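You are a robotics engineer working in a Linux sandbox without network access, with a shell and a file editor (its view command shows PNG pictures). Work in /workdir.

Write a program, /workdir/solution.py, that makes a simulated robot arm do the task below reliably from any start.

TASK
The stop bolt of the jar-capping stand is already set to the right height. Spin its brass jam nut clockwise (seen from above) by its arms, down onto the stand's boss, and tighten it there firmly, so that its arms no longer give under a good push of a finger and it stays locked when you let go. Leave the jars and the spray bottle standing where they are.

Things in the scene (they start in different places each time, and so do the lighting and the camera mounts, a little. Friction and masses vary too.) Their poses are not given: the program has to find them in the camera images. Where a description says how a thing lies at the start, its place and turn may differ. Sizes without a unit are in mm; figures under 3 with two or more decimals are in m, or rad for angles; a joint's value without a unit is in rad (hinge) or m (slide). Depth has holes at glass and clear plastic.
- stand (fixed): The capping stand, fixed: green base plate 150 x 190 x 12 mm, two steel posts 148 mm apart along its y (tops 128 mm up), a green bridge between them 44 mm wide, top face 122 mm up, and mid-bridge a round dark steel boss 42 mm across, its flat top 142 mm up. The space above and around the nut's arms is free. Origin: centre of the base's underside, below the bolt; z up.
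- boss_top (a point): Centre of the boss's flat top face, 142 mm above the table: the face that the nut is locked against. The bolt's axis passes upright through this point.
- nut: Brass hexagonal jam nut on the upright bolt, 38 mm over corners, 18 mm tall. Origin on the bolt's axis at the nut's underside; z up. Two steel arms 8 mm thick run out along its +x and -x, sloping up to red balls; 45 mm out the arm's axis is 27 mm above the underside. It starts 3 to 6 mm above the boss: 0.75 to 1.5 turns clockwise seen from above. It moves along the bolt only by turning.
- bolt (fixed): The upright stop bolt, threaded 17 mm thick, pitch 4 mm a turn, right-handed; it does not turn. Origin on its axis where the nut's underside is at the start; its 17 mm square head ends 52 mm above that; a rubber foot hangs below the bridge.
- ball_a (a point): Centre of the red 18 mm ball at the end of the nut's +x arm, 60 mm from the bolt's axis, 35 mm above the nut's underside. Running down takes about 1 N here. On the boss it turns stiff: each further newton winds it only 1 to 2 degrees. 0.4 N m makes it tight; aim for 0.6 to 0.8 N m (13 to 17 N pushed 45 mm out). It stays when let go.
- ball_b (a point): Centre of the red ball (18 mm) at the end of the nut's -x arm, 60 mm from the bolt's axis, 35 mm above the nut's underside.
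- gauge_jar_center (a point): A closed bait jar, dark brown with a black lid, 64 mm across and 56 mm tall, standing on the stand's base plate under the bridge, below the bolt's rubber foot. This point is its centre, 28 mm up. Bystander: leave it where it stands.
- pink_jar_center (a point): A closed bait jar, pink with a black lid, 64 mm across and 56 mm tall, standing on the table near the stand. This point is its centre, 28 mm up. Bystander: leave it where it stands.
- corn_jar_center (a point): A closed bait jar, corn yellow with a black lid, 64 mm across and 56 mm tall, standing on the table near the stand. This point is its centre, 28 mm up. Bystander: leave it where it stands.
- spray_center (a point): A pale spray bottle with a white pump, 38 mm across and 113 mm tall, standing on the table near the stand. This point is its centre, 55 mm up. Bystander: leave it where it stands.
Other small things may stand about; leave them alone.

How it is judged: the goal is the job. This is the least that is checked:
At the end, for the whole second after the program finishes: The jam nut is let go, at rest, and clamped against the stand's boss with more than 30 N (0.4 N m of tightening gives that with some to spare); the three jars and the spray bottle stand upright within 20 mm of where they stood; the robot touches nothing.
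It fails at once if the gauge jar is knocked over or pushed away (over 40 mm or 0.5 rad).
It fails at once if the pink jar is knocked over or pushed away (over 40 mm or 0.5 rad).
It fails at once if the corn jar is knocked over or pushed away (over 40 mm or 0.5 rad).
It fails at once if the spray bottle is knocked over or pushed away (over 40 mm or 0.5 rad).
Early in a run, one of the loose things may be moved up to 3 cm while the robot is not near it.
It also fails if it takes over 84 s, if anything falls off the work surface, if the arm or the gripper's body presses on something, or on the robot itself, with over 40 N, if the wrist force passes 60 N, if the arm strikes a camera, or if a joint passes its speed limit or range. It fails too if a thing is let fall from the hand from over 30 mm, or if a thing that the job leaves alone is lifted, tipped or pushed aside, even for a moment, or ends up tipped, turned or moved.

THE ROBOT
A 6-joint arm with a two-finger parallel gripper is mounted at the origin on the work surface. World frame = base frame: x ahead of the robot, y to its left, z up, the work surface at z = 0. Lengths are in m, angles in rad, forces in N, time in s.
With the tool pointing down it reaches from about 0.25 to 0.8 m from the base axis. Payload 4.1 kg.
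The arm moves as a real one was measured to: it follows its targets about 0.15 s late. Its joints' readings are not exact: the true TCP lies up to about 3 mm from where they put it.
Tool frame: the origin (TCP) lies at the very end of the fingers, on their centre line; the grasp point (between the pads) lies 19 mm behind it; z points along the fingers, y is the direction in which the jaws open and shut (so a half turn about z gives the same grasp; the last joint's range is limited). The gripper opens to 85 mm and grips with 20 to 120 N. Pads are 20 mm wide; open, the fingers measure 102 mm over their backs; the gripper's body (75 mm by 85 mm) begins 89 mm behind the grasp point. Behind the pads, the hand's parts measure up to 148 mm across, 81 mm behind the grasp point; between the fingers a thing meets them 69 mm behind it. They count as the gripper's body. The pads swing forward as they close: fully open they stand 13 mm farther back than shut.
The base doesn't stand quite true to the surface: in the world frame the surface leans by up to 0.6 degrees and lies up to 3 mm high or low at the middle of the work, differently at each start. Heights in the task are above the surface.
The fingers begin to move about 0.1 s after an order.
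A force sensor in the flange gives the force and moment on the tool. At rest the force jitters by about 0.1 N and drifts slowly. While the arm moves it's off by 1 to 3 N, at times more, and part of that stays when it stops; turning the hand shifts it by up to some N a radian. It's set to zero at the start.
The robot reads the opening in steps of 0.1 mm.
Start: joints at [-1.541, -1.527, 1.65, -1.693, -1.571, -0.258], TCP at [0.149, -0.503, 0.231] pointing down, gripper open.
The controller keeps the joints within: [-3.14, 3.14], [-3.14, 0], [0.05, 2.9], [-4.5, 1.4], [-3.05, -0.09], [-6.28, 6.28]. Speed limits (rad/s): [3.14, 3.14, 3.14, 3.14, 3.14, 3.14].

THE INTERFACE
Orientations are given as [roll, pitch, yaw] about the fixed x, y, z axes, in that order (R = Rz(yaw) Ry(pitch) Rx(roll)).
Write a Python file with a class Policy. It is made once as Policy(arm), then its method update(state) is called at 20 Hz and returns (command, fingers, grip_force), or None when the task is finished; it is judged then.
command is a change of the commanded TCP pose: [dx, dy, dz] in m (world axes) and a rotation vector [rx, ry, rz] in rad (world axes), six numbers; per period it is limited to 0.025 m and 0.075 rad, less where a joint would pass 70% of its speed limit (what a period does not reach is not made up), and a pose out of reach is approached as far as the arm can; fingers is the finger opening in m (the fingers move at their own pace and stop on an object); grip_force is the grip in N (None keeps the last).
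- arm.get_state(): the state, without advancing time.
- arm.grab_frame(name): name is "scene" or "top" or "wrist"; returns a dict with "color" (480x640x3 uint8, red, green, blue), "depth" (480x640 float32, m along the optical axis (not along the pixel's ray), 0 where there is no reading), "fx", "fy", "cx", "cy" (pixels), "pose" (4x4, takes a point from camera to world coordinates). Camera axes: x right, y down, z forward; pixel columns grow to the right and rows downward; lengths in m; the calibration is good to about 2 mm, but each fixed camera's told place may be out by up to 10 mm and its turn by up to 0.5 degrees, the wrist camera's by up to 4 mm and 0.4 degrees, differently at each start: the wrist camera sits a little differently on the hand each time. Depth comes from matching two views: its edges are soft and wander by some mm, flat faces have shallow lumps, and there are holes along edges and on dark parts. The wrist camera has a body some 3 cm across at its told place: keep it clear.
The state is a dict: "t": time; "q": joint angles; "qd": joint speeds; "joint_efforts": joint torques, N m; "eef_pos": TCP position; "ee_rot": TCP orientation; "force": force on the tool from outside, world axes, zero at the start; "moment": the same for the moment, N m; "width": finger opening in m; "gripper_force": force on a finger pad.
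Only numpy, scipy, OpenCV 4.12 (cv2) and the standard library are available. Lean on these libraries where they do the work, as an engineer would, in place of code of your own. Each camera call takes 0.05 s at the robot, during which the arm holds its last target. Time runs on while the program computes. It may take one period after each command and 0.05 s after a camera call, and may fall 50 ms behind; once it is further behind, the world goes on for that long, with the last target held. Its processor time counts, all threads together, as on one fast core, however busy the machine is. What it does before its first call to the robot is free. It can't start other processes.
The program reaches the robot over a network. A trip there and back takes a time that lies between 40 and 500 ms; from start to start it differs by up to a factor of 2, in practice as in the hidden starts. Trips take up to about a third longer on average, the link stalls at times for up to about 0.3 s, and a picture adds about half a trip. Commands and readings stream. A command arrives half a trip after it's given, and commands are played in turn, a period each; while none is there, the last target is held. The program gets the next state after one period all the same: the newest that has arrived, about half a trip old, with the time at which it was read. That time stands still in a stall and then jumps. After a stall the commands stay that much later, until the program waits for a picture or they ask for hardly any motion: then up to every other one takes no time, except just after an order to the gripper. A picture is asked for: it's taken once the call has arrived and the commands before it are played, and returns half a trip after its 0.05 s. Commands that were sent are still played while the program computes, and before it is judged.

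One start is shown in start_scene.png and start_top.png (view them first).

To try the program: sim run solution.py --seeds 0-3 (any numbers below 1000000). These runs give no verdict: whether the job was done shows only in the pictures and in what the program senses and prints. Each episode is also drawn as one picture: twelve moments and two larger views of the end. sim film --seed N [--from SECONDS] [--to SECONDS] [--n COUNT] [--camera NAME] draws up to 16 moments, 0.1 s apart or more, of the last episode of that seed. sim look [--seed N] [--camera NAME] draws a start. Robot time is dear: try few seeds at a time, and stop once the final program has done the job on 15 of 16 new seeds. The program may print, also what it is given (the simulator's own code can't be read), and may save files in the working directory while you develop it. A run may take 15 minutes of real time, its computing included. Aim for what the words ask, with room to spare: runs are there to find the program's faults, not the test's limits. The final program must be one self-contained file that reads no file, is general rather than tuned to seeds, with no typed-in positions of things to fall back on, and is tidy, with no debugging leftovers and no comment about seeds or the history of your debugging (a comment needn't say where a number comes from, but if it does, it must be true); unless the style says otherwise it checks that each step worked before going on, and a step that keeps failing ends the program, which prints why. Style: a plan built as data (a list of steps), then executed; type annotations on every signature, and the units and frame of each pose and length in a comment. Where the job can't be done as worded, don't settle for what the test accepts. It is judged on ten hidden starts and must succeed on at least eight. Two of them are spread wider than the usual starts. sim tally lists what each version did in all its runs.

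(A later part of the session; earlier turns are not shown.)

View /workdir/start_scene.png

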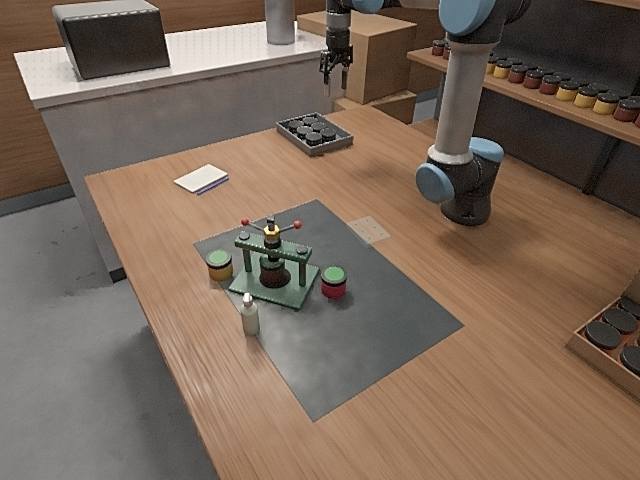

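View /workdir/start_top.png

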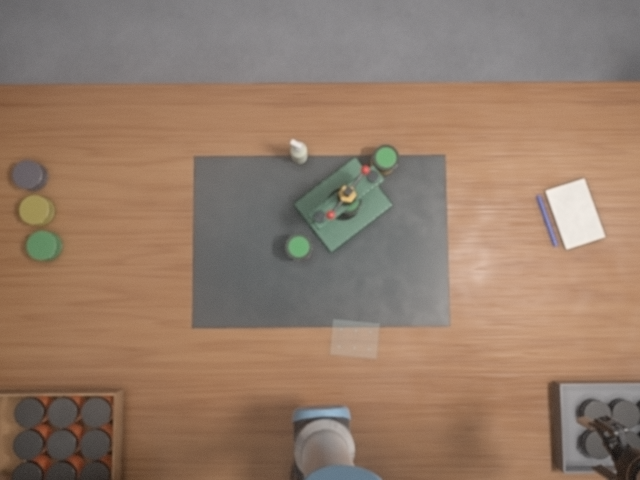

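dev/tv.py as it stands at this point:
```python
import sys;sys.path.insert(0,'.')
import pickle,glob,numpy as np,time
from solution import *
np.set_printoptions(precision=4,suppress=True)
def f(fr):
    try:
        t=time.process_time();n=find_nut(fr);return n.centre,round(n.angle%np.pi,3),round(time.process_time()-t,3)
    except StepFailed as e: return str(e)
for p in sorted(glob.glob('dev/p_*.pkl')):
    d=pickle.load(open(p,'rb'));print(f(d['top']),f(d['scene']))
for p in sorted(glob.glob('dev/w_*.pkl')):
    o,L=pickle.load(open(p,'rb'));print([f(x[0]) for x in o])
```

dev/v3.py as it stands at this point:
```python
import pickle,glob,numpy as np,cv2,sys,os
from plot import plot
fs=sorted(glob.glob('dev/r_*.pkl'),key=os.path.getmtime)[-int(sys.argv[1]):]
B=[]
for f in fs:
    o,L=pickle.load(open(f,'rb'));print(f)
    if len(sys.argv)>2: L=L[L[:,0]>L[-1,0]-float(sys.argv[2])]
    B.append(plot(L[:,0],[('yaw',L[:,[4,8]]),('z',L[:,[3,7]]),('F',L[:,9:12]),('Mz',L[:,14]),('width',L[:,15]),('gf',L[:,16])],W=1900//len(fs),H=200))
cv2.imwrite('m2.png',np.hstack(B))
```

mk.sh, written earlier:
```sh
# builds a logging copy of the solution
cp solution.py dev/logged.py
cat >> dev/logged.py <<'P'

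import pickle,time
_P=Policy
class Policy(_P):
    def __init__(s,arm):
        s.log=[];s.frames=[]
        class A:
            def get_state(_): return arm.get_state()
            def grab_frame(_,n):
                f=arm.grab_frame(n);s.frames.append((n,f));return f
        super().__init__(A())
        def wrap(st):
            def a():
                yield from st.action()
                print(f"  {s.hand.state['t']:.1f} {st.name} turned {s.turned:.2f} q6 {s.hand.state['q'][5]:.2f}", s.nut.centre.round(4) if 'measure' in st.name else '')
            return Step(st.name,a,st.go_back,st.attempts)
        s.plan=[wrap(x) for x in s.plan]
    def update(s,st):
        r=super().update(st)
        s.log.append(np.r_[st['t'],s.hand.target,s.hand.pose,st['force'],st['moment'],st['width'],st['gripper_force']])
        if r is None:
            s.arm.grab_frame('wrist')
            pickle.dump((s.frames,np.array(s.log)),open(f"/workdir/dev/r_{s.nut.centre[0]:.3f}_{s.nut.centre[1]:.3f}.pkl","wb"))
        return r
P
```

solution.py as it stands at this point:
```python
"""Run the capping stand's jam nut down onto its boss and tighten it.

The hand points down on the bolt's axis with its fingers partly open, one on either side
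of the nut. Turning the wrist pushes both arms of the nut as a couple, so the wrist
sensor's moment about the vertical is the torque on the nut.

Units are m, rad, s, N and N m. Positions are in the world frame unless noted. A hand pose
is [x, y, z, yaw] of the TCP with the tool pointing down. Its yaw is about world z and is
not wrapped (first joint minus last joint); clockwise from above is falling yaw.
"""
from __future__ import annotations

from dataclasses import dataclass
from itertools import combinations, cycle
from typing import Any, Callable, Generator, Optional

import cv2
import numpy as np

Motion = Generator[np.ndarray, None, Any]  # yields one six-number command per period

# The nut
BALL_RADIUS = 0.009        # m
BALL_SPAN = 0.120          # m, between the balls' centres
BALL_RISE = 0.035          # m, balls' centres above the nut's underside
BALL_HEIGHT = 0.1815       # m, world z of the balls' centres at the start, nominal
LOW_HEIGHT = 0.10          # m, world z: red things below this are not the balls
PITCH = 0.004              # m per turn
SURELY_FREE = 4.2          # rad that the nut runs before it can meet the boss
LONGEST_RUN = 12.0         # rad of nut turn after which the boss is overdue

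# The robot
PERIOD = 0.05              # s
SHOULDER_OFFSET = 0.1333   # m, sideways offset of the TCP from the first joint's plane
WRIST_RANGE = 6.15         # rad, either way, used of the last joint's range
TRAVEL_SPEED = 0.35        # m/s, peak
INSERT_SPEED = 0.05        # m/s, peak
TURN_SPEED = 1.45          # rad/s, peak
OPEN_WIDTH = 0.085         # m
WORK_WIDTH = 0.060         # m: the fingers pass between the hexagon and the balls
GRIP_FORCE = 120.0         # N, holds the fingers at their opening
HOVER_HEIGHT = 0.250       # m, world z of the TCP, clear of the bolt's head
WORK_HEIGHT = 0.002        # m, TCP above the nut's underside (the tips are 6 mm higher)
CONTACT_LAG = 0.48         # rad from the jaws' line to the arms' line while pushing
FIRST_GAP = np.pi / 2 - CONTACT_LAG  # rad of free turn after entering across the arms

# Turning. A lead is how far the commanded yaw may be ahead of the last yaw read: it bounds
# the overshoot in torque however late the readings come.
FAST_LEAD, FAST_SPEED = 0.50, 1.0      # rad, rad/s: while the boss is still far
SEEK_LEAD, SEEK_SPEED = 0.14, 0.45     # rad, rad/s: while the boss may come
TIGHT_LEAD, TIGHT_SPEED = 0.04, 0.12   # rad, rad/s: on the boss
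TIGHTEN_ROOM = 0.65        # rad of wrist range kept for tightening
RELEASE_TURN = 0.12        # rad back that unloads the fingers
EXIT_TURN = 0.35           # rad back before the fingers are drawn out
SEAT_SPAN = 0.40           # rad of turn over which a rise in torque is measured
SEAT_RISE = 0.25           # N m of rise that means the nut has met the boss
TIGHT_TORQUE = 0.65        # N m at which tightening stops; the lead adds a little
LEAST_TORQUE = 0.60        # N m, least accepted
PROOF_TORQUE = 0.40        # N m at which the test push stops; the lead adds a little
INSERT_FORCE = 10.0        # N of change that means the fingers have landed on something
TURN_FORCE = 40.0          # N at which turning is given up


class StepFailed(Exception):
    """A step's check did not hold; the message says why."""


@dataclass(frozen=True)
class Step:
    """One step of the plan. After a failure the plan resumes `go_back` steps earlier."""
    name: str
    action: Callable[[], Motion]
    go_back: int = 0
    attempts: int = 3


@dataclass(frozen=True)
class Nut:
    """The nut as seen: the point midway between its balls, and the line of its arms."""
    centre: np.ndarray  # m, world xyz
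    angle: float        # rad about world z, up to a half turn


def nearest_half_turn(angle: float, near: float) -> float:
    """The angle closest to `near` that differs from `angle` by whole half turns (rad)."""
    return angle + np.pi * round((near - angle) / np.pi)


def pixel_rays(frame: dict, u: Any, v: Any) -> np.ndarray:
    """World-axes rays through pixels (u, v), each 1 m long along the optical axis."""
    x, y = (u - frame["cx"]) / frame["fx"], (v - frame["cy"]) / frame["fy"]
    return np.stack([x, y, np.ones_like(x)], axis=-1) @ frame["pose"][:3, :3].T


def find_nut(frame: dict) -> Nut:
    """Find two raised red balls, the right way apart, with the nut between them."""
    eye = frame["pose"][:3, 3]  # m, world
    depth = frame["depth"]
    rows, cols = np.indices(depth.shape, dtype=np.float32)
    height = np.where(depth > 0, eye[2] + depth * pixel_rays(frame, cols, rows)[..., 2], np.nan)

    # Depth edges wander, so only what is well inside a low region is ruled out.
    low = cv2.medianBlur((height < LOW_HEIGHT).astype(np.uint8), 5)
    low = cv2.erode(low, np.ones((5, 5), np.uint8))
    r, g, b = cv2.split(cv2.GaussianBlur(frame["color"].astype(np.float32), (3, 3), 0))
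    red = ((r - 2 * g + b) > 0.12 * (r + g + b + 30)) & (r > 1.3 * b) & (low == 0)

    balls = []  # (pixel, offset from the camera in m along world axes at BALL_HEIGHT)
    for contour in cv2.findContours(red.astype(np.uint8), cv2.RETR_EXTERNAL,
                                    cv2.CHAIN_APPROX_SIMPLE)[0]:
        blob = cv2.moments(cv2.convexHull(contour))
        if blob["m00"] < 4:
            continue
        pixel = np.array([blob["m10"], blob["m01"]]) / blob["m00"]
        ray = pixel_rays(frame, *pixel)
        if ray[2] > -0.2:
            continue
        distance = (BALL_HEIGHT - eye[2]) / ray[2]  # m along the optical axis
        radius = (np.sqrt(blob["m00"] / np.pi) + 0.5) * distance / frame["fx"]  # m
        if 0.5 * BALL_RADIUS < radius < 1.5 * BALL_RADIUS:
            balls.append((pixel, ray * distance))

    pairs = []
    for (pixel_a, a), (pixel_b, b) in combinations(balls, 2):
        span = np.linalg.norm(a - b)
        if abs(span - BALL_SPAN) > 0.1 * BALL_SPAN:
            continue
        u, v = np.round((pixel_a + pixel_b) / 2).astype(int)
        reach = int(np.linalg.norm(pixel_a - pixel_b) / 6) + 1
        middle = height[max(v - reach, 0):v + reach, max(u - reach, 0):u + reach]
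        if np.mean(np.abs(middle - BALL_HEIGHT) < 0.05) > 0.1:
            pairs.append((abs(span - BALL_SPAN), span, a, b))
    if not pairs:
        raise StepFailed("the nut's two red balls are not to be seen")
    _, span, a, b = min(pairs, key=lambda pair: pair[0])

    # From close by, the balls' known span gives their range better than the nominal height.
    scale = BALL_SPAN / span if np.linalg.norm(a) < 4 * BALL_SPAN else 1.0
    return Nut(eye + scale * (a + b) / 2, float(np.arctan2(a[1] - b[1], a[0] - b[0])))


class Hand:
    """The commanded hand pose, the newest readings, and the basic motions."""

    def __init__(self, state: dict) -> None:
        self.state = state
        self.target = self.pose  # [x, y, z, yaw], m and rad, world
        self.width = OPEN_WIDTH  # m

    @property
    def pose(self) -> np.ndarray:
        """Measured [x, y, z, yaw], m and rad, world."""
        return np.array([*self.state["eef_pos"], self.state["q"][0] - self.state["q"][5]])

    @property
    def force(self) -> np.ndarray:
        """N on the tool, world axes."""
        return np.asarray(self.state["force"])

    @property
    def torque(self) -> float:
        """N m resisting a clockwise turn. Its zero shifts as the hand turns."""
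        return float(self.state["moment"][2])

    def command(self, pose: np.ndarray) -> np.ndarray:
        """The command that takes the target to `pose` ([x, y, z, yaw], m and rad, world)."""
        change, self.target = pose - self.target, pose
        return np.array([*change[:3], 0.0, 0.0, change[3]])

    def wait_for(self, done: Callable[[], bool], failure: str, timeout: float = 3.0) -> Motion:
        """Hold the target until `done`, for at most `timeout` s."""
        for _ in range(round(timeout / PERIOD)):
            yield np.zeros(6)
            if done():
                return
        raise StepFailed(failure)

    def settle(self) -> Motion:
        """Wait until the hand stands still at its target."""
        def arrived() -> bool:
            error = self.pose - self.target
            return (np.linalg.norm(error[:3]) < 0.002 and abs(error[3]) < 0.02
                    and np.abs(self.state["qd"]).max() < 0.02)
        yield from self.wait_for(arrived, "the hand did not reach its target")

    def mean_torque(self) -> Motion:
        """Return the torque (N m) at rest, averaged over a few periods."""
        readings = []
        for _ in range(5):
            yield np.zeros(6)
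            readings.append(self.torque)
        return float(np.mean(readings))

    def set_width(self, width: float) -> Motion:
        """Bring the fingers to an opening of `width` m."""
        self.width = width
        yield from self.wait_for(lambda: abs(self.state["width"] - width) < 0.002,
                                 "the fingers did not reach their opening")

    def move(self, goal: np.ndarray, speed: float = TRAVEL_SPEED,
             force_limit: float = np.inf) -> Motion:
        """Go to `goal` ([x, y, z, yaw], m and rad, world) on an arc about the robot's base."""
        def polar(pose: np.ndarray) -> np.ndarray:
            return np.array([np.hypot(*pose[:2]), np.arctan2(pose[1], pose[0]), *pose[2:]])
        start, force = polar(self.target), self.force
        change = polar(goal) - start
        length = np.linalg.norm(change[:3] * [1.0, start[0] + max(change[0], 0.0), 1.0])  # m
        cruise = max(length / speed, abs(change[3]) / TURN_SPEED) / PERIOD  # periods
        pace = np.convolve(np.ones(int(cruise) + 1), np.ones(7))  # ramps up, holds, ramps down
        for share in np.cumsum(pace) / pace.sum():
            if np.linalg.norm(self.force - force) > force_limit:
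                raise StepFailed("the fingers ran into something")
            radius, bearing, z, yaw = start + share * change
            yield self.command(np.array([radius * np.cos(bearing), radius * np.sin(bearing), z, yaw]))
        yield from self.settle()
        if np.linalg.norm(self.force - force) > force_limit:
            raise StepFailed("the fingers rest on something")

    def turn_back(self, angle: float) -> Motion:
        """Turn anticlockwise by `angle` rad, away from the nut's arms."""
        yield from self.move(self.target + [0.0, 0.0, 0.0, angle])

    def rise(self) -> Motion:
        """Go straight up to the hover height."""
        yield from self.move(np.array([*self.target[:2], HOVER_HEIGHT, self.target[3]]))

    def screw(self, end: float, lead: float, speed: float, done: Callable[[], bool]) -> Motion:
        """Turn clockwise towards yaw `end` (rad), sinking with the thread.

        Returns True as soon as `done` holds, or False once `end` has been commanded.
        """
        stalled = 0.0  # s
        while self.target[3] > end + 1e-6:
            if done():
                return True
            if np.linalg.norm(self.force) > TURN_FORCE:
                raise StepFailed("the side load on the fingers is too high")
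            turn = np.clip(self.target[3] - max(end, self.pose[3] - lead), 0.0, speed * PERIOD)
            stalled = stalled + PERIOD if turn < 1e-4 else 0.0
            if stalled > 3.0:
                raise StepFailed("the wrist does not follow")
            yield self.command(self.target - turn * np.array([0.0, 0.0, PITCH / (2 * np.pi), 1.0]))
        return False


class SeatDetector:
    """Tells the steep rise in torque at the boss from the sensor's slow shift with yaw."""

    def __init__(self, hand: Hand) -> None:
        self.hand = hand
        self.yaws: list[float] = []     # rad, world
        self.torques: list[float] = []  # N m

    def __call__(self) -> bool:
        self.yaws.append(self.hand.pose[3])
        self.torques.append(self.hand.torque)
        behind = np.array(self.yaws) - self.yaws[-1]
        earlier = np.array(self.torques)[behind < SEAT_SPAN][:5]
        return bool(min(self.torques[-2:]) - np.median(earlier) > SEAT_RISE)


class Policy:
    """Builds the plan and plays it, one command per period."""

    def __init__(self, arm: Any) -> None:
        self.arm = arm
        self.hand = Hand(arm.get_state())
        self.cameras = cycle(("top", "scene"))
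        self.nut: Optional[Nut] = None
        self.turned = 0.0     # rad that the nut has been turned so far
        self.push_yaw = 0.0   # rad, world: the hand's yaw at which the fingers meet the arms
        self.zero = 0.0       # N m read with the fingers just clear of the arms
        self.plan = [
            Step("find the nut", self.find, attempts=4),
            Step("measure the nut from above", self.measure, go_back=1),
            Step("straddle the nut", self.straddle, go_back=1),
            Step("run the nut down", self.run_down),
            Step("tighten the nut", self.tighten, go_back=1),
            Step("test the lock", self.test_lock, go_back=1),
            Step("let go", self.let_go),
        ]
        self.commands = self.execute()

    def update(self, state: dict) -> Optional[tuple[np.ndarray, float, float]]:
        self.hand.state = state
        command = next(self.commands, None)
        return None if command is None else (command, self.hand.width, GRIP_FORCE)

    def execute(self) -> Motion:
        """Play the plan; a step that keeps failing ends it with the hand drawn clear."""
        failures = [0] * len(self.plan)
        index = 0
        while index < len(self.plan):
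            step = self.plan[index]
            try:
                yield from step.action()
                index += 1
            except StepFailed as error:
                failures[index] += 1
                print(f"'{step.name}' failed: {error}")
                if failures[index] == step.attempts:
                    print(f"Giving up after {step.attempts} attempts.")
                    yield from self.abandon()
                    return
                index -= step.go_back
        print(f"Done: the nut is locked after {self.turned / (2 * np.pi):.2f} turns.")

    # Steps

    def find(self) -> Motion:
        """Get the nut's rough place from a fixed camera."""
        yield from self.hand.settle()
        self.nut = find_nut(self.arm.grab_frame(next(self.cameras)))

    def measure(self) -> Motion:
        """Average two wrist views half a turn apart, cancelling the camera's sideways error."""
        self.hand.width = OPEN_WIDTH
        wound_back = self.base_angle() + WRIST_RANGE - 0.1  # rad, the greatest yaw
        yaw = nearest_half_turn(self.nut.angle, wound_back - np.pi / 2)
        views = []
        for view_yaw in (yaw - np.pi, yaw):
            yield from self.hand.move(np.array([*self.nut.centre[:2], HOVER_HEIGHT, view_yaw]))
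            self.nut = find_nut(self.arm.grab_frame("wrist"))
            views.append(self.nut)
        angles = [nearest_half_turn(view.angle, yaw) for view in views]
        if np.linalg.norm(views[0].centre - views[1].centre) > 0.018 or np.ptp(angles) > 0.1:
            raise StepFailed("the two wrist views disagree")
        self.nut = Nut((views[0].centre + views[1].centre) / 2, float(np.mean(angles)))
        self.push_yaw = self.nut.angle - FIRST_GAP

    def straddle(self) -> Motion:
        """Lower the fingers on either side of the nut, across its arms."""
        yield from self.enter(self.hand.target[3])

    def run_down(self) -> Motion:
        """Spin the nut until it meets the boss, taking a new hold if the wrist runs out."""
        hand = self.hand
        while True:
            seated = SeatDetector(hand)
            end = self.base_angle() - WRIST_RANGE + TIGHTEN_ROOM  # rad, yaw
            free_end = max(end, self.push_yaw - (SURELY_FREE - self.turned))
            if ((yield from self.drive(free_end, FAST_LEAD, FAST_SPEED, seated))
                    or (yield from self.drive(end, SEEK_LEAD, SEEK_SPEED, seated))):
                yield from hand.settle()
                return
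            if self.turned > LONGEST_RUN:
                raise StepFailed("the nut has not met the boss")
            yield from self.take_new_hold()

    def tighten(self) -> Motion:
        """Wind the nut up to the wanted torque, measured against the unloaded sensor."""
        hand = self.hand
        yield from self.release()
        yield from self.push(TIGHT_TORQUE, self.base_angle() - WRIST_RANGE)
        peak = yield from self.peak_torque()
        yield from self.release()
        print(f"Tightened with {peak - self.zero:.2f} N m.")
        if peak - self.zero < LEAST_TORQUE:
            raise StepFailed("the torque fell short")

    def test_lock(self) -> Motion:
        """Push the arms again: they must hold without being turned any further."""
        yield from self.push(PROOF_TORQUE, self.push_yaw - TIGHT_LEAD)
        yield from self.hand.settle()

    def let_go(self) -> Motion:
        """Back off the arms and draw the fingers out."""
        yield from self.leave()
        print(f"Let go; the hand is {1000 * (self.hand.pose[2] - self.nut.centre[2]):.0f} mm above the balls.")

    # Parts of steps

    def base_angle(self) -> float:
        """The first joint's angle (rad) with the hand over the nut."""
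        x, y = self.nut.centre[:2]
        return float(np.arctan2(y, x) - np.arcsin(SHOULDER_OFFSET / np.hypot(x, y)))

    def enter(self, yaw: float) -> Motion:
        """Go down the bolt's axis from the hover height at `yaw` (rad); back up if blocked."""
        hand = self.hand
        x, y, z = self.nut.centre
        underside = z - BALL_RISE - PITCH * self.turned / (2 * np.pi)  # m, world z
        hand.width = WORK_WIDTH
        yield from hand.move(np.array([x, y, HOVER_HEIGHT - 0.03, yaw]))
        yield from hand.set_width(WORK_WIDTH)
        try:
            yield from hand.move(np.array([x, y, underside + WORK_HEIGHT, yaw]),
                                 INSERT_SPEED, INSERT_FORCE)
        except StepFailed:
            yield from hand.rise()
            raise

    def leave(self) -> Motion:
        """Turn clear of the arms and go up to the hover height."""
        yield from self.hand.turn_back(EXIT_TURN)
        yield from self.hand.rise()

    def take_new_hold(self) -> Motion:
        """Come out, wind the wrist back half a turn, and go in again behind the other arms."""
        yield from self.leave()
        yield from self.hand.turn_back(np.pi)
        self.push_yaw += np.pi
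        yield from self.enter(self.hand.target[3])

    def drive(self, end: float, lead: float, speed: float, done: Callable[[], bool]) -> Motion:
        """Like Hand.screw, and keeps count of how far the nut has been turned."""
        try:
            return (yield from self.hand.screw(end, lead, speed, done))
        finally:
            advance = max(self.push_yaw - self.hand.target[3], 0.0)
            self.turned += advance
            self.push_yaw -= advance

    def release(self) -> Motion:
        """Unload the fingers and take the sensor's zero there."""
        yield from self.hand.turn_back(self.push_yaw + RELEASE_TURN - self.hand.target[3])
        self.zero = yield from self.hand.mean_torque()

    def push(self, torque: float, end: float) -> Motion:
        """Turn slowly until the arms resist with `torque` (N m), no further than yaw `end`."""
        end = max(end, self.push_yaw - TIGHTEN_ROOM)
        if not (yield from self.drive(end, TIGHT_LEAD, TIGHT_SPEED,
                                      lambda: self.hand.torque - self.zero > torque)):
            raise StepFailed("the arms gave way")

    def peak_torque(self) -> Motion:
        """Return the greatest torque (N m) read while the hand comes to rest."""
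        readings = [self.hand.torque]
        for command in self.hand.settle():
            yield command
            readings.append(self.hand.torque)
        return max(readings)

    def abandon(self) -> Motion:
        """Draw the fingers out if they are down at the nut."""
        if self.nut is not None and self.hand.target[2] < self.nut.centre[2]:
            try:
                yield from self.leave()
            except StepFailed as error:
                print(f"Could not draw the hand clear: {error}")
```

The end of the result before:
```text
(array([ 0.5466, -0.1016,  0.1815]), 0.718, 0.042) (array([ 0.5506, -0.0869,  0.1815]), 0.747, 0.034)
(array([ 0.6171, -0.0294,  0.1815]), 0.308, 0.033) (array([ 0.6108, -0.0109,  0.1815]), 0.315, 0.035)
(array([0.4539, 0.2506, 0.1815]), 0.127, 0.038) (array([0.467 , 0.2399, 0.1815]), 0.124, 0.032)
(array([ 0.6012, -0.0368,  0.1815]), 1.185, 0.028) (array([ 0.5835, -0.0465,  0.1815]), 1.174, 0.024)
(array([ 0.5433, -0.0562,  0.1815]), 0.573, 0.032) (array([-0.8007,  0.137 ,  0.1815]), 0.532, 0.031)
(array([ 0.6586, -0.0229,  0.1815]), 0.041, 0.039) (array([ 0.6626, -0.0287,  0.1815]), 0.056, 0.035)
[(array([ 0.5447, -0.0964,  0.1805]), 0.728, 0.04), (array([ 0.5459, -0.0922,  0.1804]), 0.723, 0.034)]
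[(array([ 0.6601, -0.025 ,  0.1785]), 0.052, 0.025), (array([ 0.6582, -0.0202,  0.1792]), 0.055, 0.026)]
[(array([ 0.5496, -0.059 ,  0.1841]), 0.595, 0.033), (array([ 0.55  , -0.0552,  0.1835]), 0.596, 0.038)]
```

```bash
cd /workdir; python3 - <<'E'
s=open('solution.py').read()
s=s.replace("""        if 0.5 * BALL_RADIUS < radius < 1.5 * BALL_RADIUS:
""","""        x, y, _ = eye + ray * distance
        if 0.5 < radius / BALL_RADIUS < 1.5 and x > 0 and np.hypot(x, y) < BALL_REACH:
""")
s=s.replace("""LOW_HEIGHT =""","""BALL_REACH = 0.90          # m from the robot's base axis: farther red things are not the balls
LOW_HEIGHT =""",1)
open('solution.py','w').write(s)
E
python3 dev/tv.py | sed -n 5p; sh dev/mk.sh; sim run dev/logged.py --seeds 3-4; python3 dev/v3.py 2
```

View /workdir/m2.png

```text
(array([ 0.5433, -0.0562,  0.1815]), 0.573, 0.037) the nut's two red balls are not to be seen
seed 3: ran (48.5 s)
  peaks (forces smoothed over 0.04 s; joint_speed as a share of its limit): {'wrist_N': 8.91, 'joint_speed': 0.45}
  printed:
      0.0 find the nut turned 0.00 q6 -0.26 
      6.0 measure the nut from above turned 0.00 q6 -4.28 [ 0.5453 -0.0942  0.1805]
      9.3 straddle the nut turned 0.00 q6 -4.28 
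      39.0 run the nut down turned 8.81 q6 2.48 
    Tightened with 0.70 N m.
      43.0 tighten the nut turned 8.85 q6 2.40 
      44.7 test the lock turned 8.88 q6 2.54 
    Let go; the hand is 69 mm above the balls.
      46.9 let go turned 8.88 q6 2.20 
    Done: the nut is locked after 1.41 turns.
seed 4: ran (63.82 s)
  peaks (forces smoothed over 0.04 s; joint_speed as a share of its limit): {'wrist_N': 19.96, 'joint_speed': 0.45}
  printed:
      0.0 find the nut turned 0.00 q6 -0.26 
      6.3 measure the nut from above turned 0.00 q6 -4.07 [ 0.5498 -0.0572  0.1839]
      9.4 straddle the nut turned 0.00 q6 -4.06 
      54.3 run the nut down turned 11.74 q6 2.46 
    Tightened with 1.55 N m.
      58.4 tighten the nut turned 11.76 q6 2.36 
      60.0 test the lock turned 11.77 q6 2.49 
    Let go; the hand is 66 mm above the balls.
      62.2 let go turned 11.77 q6 2.15 
    Done: the nut is locked after 1.87 turns.
seed 3 drawn, picture: /workdir/pics/film_11_3.png
seed 4 drawn, picture: /workdir/pics/film_11_4.png
2 run
dev/r_0.545_-0.094.pkl
dev/r_0.550_-0.057.pkl
```

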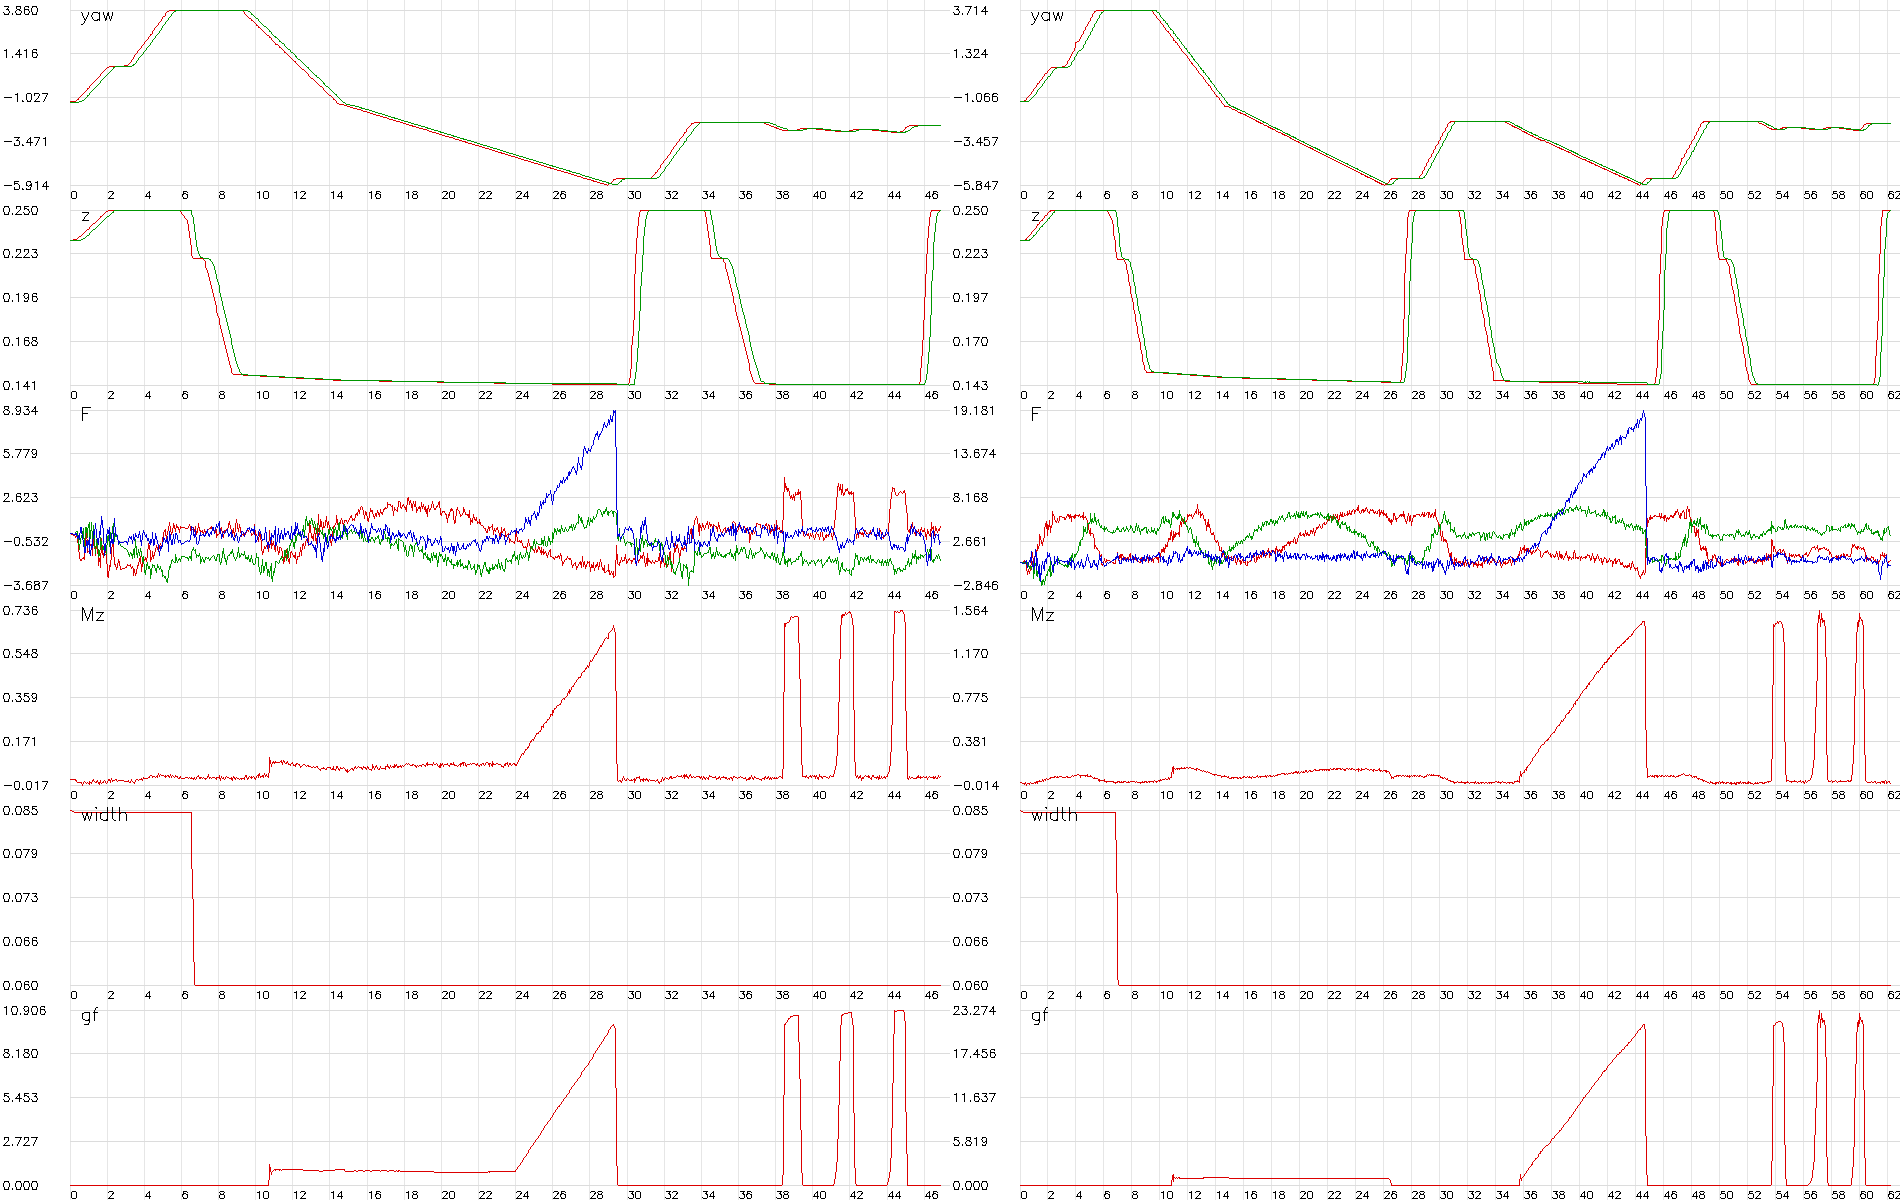

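```bash
cd /workdir; cat > dev/a.py <<'E'
import pickle,glob,numpy as np
np.set_printoptions(precision=3,suppress=True,linewidth=200)
for f in sorted(glob.glob('dev/r_*.pkl')):
    o,L=pickle.load(open(f,'rb'));print(f)
    i=np.argmax(L[:,16]>0.2);print('first contact gap',L[:,8].max()-L[i-1:i+1,8]);print(L[i-3:i+8][:,[0,4,8,9,10,11,14,16]])
    print(L[-105:-35][:,[0,4,8,9,10,11,14,16]])
E
python3 dev/a.py
```

View /workdir/pics/film_11_4.png

```text
dev/r_0.545_-0.094.pkl
first contact gap [1.106 1.147]
[[10.567  2.51   2.862 -0.808 -2.058 -0.115  0.029  0.   ]
 [10.625  2.46   2.804 -0.809 -3.035 -1.059  0.018  0.   ]
 [10.675  2.41   2.754 -1.281 -2.598 -0.604  0.015  0.   ]
 [10.717  2.36   2.712  0.27  -3.073 -0.881  0.051  0.562]
 [10.758  2.31   2.671 -0.059 -2.83  -0.978  0.102  1.283]
 [10.825  2.26   2.604 -1.048 -2.171  0.013  0.064  0.652]
 [10.875  2.21   2.554 -0.39  -3.01  -0.431  0.071  0.809]
 [10.917  2.16   2.512 -0.87  -3.41  -0.109  0.074  0.815]
 [10.967  2.11   2.462 -0.569 -2.746 -0.29   0.084  0.886]
 [11.025  2.06   2.404 -0.967 -2.806  0.03   0.075  0.966]
 [11.058  2.01   2.371 -1.292 -2.162  0.557  0.082  0.92 ]]
[[41.667 -2.933 -2.915  2.798 -2.594 -0.97   0.717 10.651]
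 [41.717 -2.933 -2.921  2.819 -2.596 -0.987  0.714 10.679]
 [41.767 -2.933 -2.925  3.187 -2.691 -0.704  0.724 10.696]
 [41.825 -2.933 -2.929  3.099 -2.511 -0.643  0.718 10.711]
 [41.867 -2.933 -2.93   3.261 -2.645 -0.304  0.72  10.718]
 [41.908 -2.924 -2.931  2.901 -2.672 -0.646  0.724 10.723]
 [41.967 -2.907 -2.931  2.99  -2.589 -0.449  0.723 10.726]
 [42.    -2.89  -2.932  2.832 -2.857 -0.383  0.729 10.727]
 [42.067 -2.873 -2.932  3.075 -2.972 -0.622  0.718 10.77 ]
 [42.108 -2.855 -2.932  2.857 -2.733 -0.605  0.719 10.638]
 [42.167 -2.838 -2.93   3.001 -2.402 -0.473  0.657  9.767]
 [42.208 -2.821 -2.926  2.494 -2.546 -0.801  0.482  7.091]
 [42.267 -2.813 -2.916  2.094 -2.309 -0.263  0.135  1.967]
 [42.325 -2.813 -2.9    0.403 -1.409  0.172  0.03   0.181]
 [42.375 -2.813 -2.885 -0.356 -1.634  0.404  0.016  0.   ]
 [42.417 -2.813 -2.872  0.206 -1.594  0.242  0.022  0.   ]
 [42.475 -2.813 -2.853 -0.289 -2.184 -0.06   0.012  0.   ]
 [42.525 -2.813 -2.838  0.248 -2.228  0.265  0.016  0.   ]
 [42.567 -2.813 -2.829  0.105 -1.739  0.311  0.022  0.   ]
 [42.617 -2.813 -2.821 -0.034 -1.724  0.29   0.     0.   ]
 [42.667 -2.813 -2.817  0.074 -1.77   0.462  0.014  0.   ]
 [42.725 -2.813 -2.815 -0.177 -2.023  0.295  0.008  0.   ]
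 [42.767 -2.813 -2.814  0.261 -1.72   0.091  0.021  0.   ]
 [42.817 -2.813 -2.813  0.256 -1.819 -0.065  0.025  0.   ]
 [42.875 -2.813 -2.813  0.097 -1.748 -0.13   0.021  0.   ]
 [42.908 -2.813 -2.813  0.004 -1.885 -0.153  0.018  0.   ]
 [42.975 -2.813 -2.813 -0.012 -1.625 -0.25   0.023  0.   ]
 [43.008 -2.819 -2.813 -0.111 -1.63  -0.067  0.016  0.   ]
 [43.067 -2.825 -2.813  0.033 -2.029 -0.067  0.02   0.   ]
 [43.125 -2.831 -2.813  0.26  -1.555  0.045  0.01   0.   ]
 [43.175 -2.837 -2.813 -0.066 -2.043  0.009  0.007  0.   ]
 [43.225 -2.843 -2.813  0.216 -1.851  0.183  0.022  0.   ]
 [43.275 -2.849 -2.814  0.288 -1.833  0.455  0.023  0.   ]
 [43.325 -2.855 -2.817  0.052 -1.994 -0.113  0.013  0.   ]
 [43.375 -2.861 -2.821 -0.172 -2.034 -0.077  0.015  0.   ]
 [43.417 -2.865 -2.825 -0.275 -2.157 -0.428  0.012  0.   ]
 [43.467 -2.871 -2.831 -0.103 -2.027  0.418  0.018  0.   ]
 [43.517 -2.877 -2.837 -0.152 -1.881 -0.148  0.008  0.   ]
 [43.575 -2.883 -2.843  0.085 -1.896  0.276  0.023  0.   ]
 [43.617 -2.888 -2.848  0.353 -2.064 -0.142  0.01   0.   ]
 [43.675 -2.894 -2.855  0.028 -2.019 -0.372  0.013  0.   ]
 [43.708 -2.899 -2.859 -0.256 -2.312 -0.145  0.018  0.   ]
 [43.767 -2.905 -2.865 -0.258 -1.834  0.115  0.012  0.   ]
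 [43.825 -2.911 -2.872 -0.342 -2.278 -0.171  0.017  0.   ]
 [43.875 -2.917 -2.878 -0.155 -1.98  -0.183  0.021  0.   ]
 [43.925 -2.923 -2.883  0.061 -1.894 -0.084  0.009  0.   ]
 [43.975 -2.929 -2.889 -0.038 -2.31   0.339  0.021  0.   ]
 [44.017 -2.933 -2.893  0.037 -1.843  0.03   0.019  0.026]
 [44.075 -2.939 -2.9    0.256 -2.291  0.095  0.038  0.276]
 [44.108 -2.944 -2.904  1.283 -1.874 -0.324  0.041  0.521]
 [44.167 -2.95  -2.911  2.286 -1.811 -0.693  0.084  1.059]
 [44.225 -2.956 -2.917  2.714 -2.052 -1.073  0.162  2.334]
 [44.275 -2.962 -2.923  3.309 -2.218 -1.11   0.32   4.682]
 [44.325 -2.962 -2.928  3.296 -2.245 -0.779  0.534  7.934]
 [44.375 -2.962 -2.934  3.266 -2.921 -0.784  0.73  10.906]
 [44.4   -2.962 -2.936  3.213 -2.578 -0.982  0.72  10.816]
 [44.467 -2.962 -2.943  2.823 -2.588 -0.865  0.729 10.8  ]
 [44.525 -2.962 -2.95   2.736 -2.874 -0.814  0.724 10.832]
 [44.575 -2.962 -2.955  2.785 -2.49  -1.151  0.731 10.85 ]
 [44.617 -2.962 -2.957  2.866 -2.526 -0.83   0.725 10.861]
 [44.675 -2.962 -2.959  2.986 -2.413 -1.153  0.726 10.871]
 [44.725 -2.952 -2.96   3.023 -2.707 -0.993  0.731 10.876]
 [44.742 -2.932 -2.96   3.032 -2.587 -1.017  0.736 10.877]
 [44.825 -2.902 -2.961  2.931 -2.698 -0.989  0.736 10.88 ]
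 [44.875 -2.862 -2.961  3.018 -2.52  -1.031  0.724 10.852]
 [44.925 -2.812 -2.961  3.104 -2.581 -1.25   0.718 10.764]
 [44.967 -2.762 -2.959  2.826 -2.588 -1.203  0.652  9.771]
 [45.017 -2.712 -2.953  2.418 -2.251 -0.784  0.391  5.83 ]
 [45.075 -2.672 -2.937  1.199 -2.233 -0.067  0.046  0.638]
 [45.125 -2.642 -2.915  0.355 -2.159 -0.708  0.014  0.   ]]
dev/r_0.550_-0.057.pkl
first contact gap [1.089 1.131]
[[10.742  2.364  2.717  2.913  4.379  0.044  0.055  0.   ]
 [10.792  2.314  2.667  3.671  4.803  0.007  0.053  0.   ]
 [10.833  2.264  2.625  4.056  4.804  0.091  0.057  0.   ]
 [10.875  2.214  2.584  2.592  6.303  0.695  0.146  1.299]
 [10.942  2.164  2.517  3.871  5.754  0.76   0.091  0.446]
 [10.967  2.114  2.492  3.657  5.995  1.366  0.157  1.393]
 [11.008  2.064  2.45   2.916  6.283  1.157  0.139  1.193]
 [11.092  2.014  2.367  3.731  5.726  1.17   0.123  0.88 ]
 [11.125  1.964  2.334  3.305  5.658  1.403  0.124  0.905]
 [11.167  1.914  2.292  3.619  5.511  1.289  0.134  0.949]
 [11.233  1.864  2.225  3.654  5.759  1.067  0.128  0.924]]
[[56.975 -2.83  -2.798  1.761  4.075  0.095  1.021 15.136]
 [57.033 -2.83  -2.805  2.128  3.759  0.64   1.422 21.203]
 [57.083 -2.83  -2.81   1.411  3.603  0.58   1.471 21.883]
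 [57.133 -2.83  -2.816  1.708  3.739  0.855  1.564 23.274]
 [57.192 -2.83  -2.821  1.747  3.696  0.656  1.415 20.968]
 [57.242 -2.83  -2.825  1.584  3.664  0.55   1.414 20.942]
 [57.292 -2.83  -2.826  1.787  3.41   0.57   1.53  22.778]
 [57.333 -2.822 -2.827  1.789  3.698  0.609  1.448 21.602]
 [57.383 -2.804 -2.828  1.712  3.462  0.579  1.487 22.169]
 [57.433 -2.787 -2.828  1.822  3.757  0.393  1.457 21.717]
 [57.483 -2.77  -2.829  1.767  3.785  0.531  1.47  21.832]
 [57.525 -2.753 -2.829  1.884  3.666  0.379  1.463 21.846]
 [57.575 -2.736 -2.827  1.621  3.849  0.311  1.385 20.656]
 [57.642 -2.719 -2.819  1.73   3.992  0.357  0.896 13.364]
 [57.683 -2.71  -2.811  1.641  4.592  0.504  0.461  6.792]
 [57.742 -2.71  -2.795  1.525  4.612  0.693  0.056  0.642]
 [57.792 -2.71  -2.78   1.605  4.473  0.676  0.019  0.   ]
 [57.833 -2.71  -2.767  1.397  4.421 -0.041  0.014  0.   ]
 [57.883 -2.71  -2.75   1.02   3.918  0.118  0.015  0.   ]
 [57.933 -2.71  -2.735  1.229  4.022  0.39   0.021  0.   ]
 [57.983 -2.71  -2.725  1.029  4.153 -0.024  0.027  0.   ]
 [58.008 -2.71  -2.721  0.961  4.491  0.544  0.027  0.   ]
 [58.067 -2.71  -2.715  0.539  4.565  0.465  0.02   0.   ]
 [58.108 -2.71  -2.713  0.677  4.005  0.281  0.01   0.   ]
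 [58.183 -2.71  -2.711  0.482  4.178  0.553  0.02   0.   ]
 [58.217 -2.71  -2.711  0.61   4.146  0.584  0.013  0.   ]
 [58.292 -2.71  -2.71   0.748  4.126  0.539  0.025  0.   ]
 [58.342 -2.71  -2.71   0.64   4.142  0.455  0.017  0.   ]
 [58.383 -2.71  -2.71   0.807  4.111  0.352  0.02   0.   ]
 [58.433 -2.716 -2.71   0.663  4.011  0.32   0.011  0.   ]
 [58.492 -2.722 -2.71   0.884  4.112  0.791  0.014  0.   ]
 [58.542 -2.728 -2.71   0.459  4.222  0.212  0.02   0.   ]
 [58.575 -2.734 -2.71   0.637  4.044  0.474  0.016  0.   ]
 [58.642 -2.74  -2.71   0.498  3.926  0.562  0.03   0.   ]
 [58.683 -2.746 -2.711  0.743  4.229  0.374  0.014  0.   ]
 [58.717 -2.752 -2.712  0.977  4.563  0.706  0.017  0.   ]
 [58.792 -2.758 -2.718  0.752  4.332  0.754  0.016  0.   ]
 [58.842 -2.763 -2.723  0.628  4.422  0.784  0.014  0.   ]
 [58.892 -2.768 -2.728  1.13   4.485  0.615  0.018  0.   ]
 [58.942 -2.774 -2.734  1.     4.664  0.687  0.019  0.   ]
 [58.992 -2.78  -2.74   0.745  4.71   0.478  0.017  0.   ]
 [59.025 -2.784 -2.744  0.442  4.44   0.641  0.014  0.   ]
 [59.083 -2.79  -2.751  0.988  4.415  0.352  0.015  0.   ]
 [59.133 -2.796 -2.756  0.954  4.46   0.489  0.027  0.   ]
 [59.192 -2.802 -2.763  0.728  4.906  0.361  0.029  0.   ]
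 [59.233 -2.807 -2.767  0.762  4.527  0.394  0.02   0.   ]
 [59.283 -2.813 -2.773  0.774  4.825  0.439  0.019  0.   ]
 [59.333 -2.818 -2.778  0.772  4.576  0.386  0.018  0.   ]
 [59.367 -2.822 -2.782  0.92   4.227  0.304  0.023  0.   ]
 [59.442 -2.828 -2.79   1.17   4.956  0.511  0.029  0.116]
 [59.475 -2.834 -2.794  1.37   4.493  0.492  0.042  0.362]
 [59.525 -2.839 -2.799  2.212  4.802 -0.017  0.111  1.372]
 [59.575 -2.845 -2.805  1.964  4.523 -0.092  0.237  3.332]
 [59.633 -2.845 -2.811  2.204  4.822  0.292  0.448  6.556]
 [59.683 -2.845 -2.816  2.312  4.374  0.19   0.668  9.923]
 [59.725 -2.845 -2.82   1.829  4.278  0.372  0.904 13.291]
 [59.783 -2.845 -2.826  1.925  3.981  0.209  1.275 18.892]
 [59.842 -2.845 -2.832  1.658  3.618  0.362  1.45  21.563]
 [59.892 -2.845 -2.837  2.028  3.455  0.291  1.422 21.122]
 [59.942 -2.845 -2.84   1.954  3.888  0.424  1.412 21.05 ]
 [59.992 -2.845 -2.841  1.763  3.811  0.491  1.536 22.762]
 [60.025 -2.835 -2.842  1.743  3.747  0.383  1.459 21.523]
 [60.092 -2.815 -2.843  1.918  3.617  0.389  1.496 22.255]
 [60.133 -2.785 -2.843  1.808  4.097  0.574  1.466 21.782]
 [60.167 -2.745 -2.843  1.641  3.888  0.757  1.477 21.864]
 [60.242 -2.695 -2.843  1.7    3.925  0.473  1.469 21.891]
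 [60.283 -2.645 -2.842  1.654  3.943  0.313  1.398 20.945]
 [60.317 -2.595 -2.84   1.853  4.085  0.334  1.227 18.247]
 [60.383 -2.555 -2.826  1.592  4.116  0.162  0.475  7.035]
 [60.433 -2.525 -2.806  1.027  4.609  0.562  0.031  0.218]]
```

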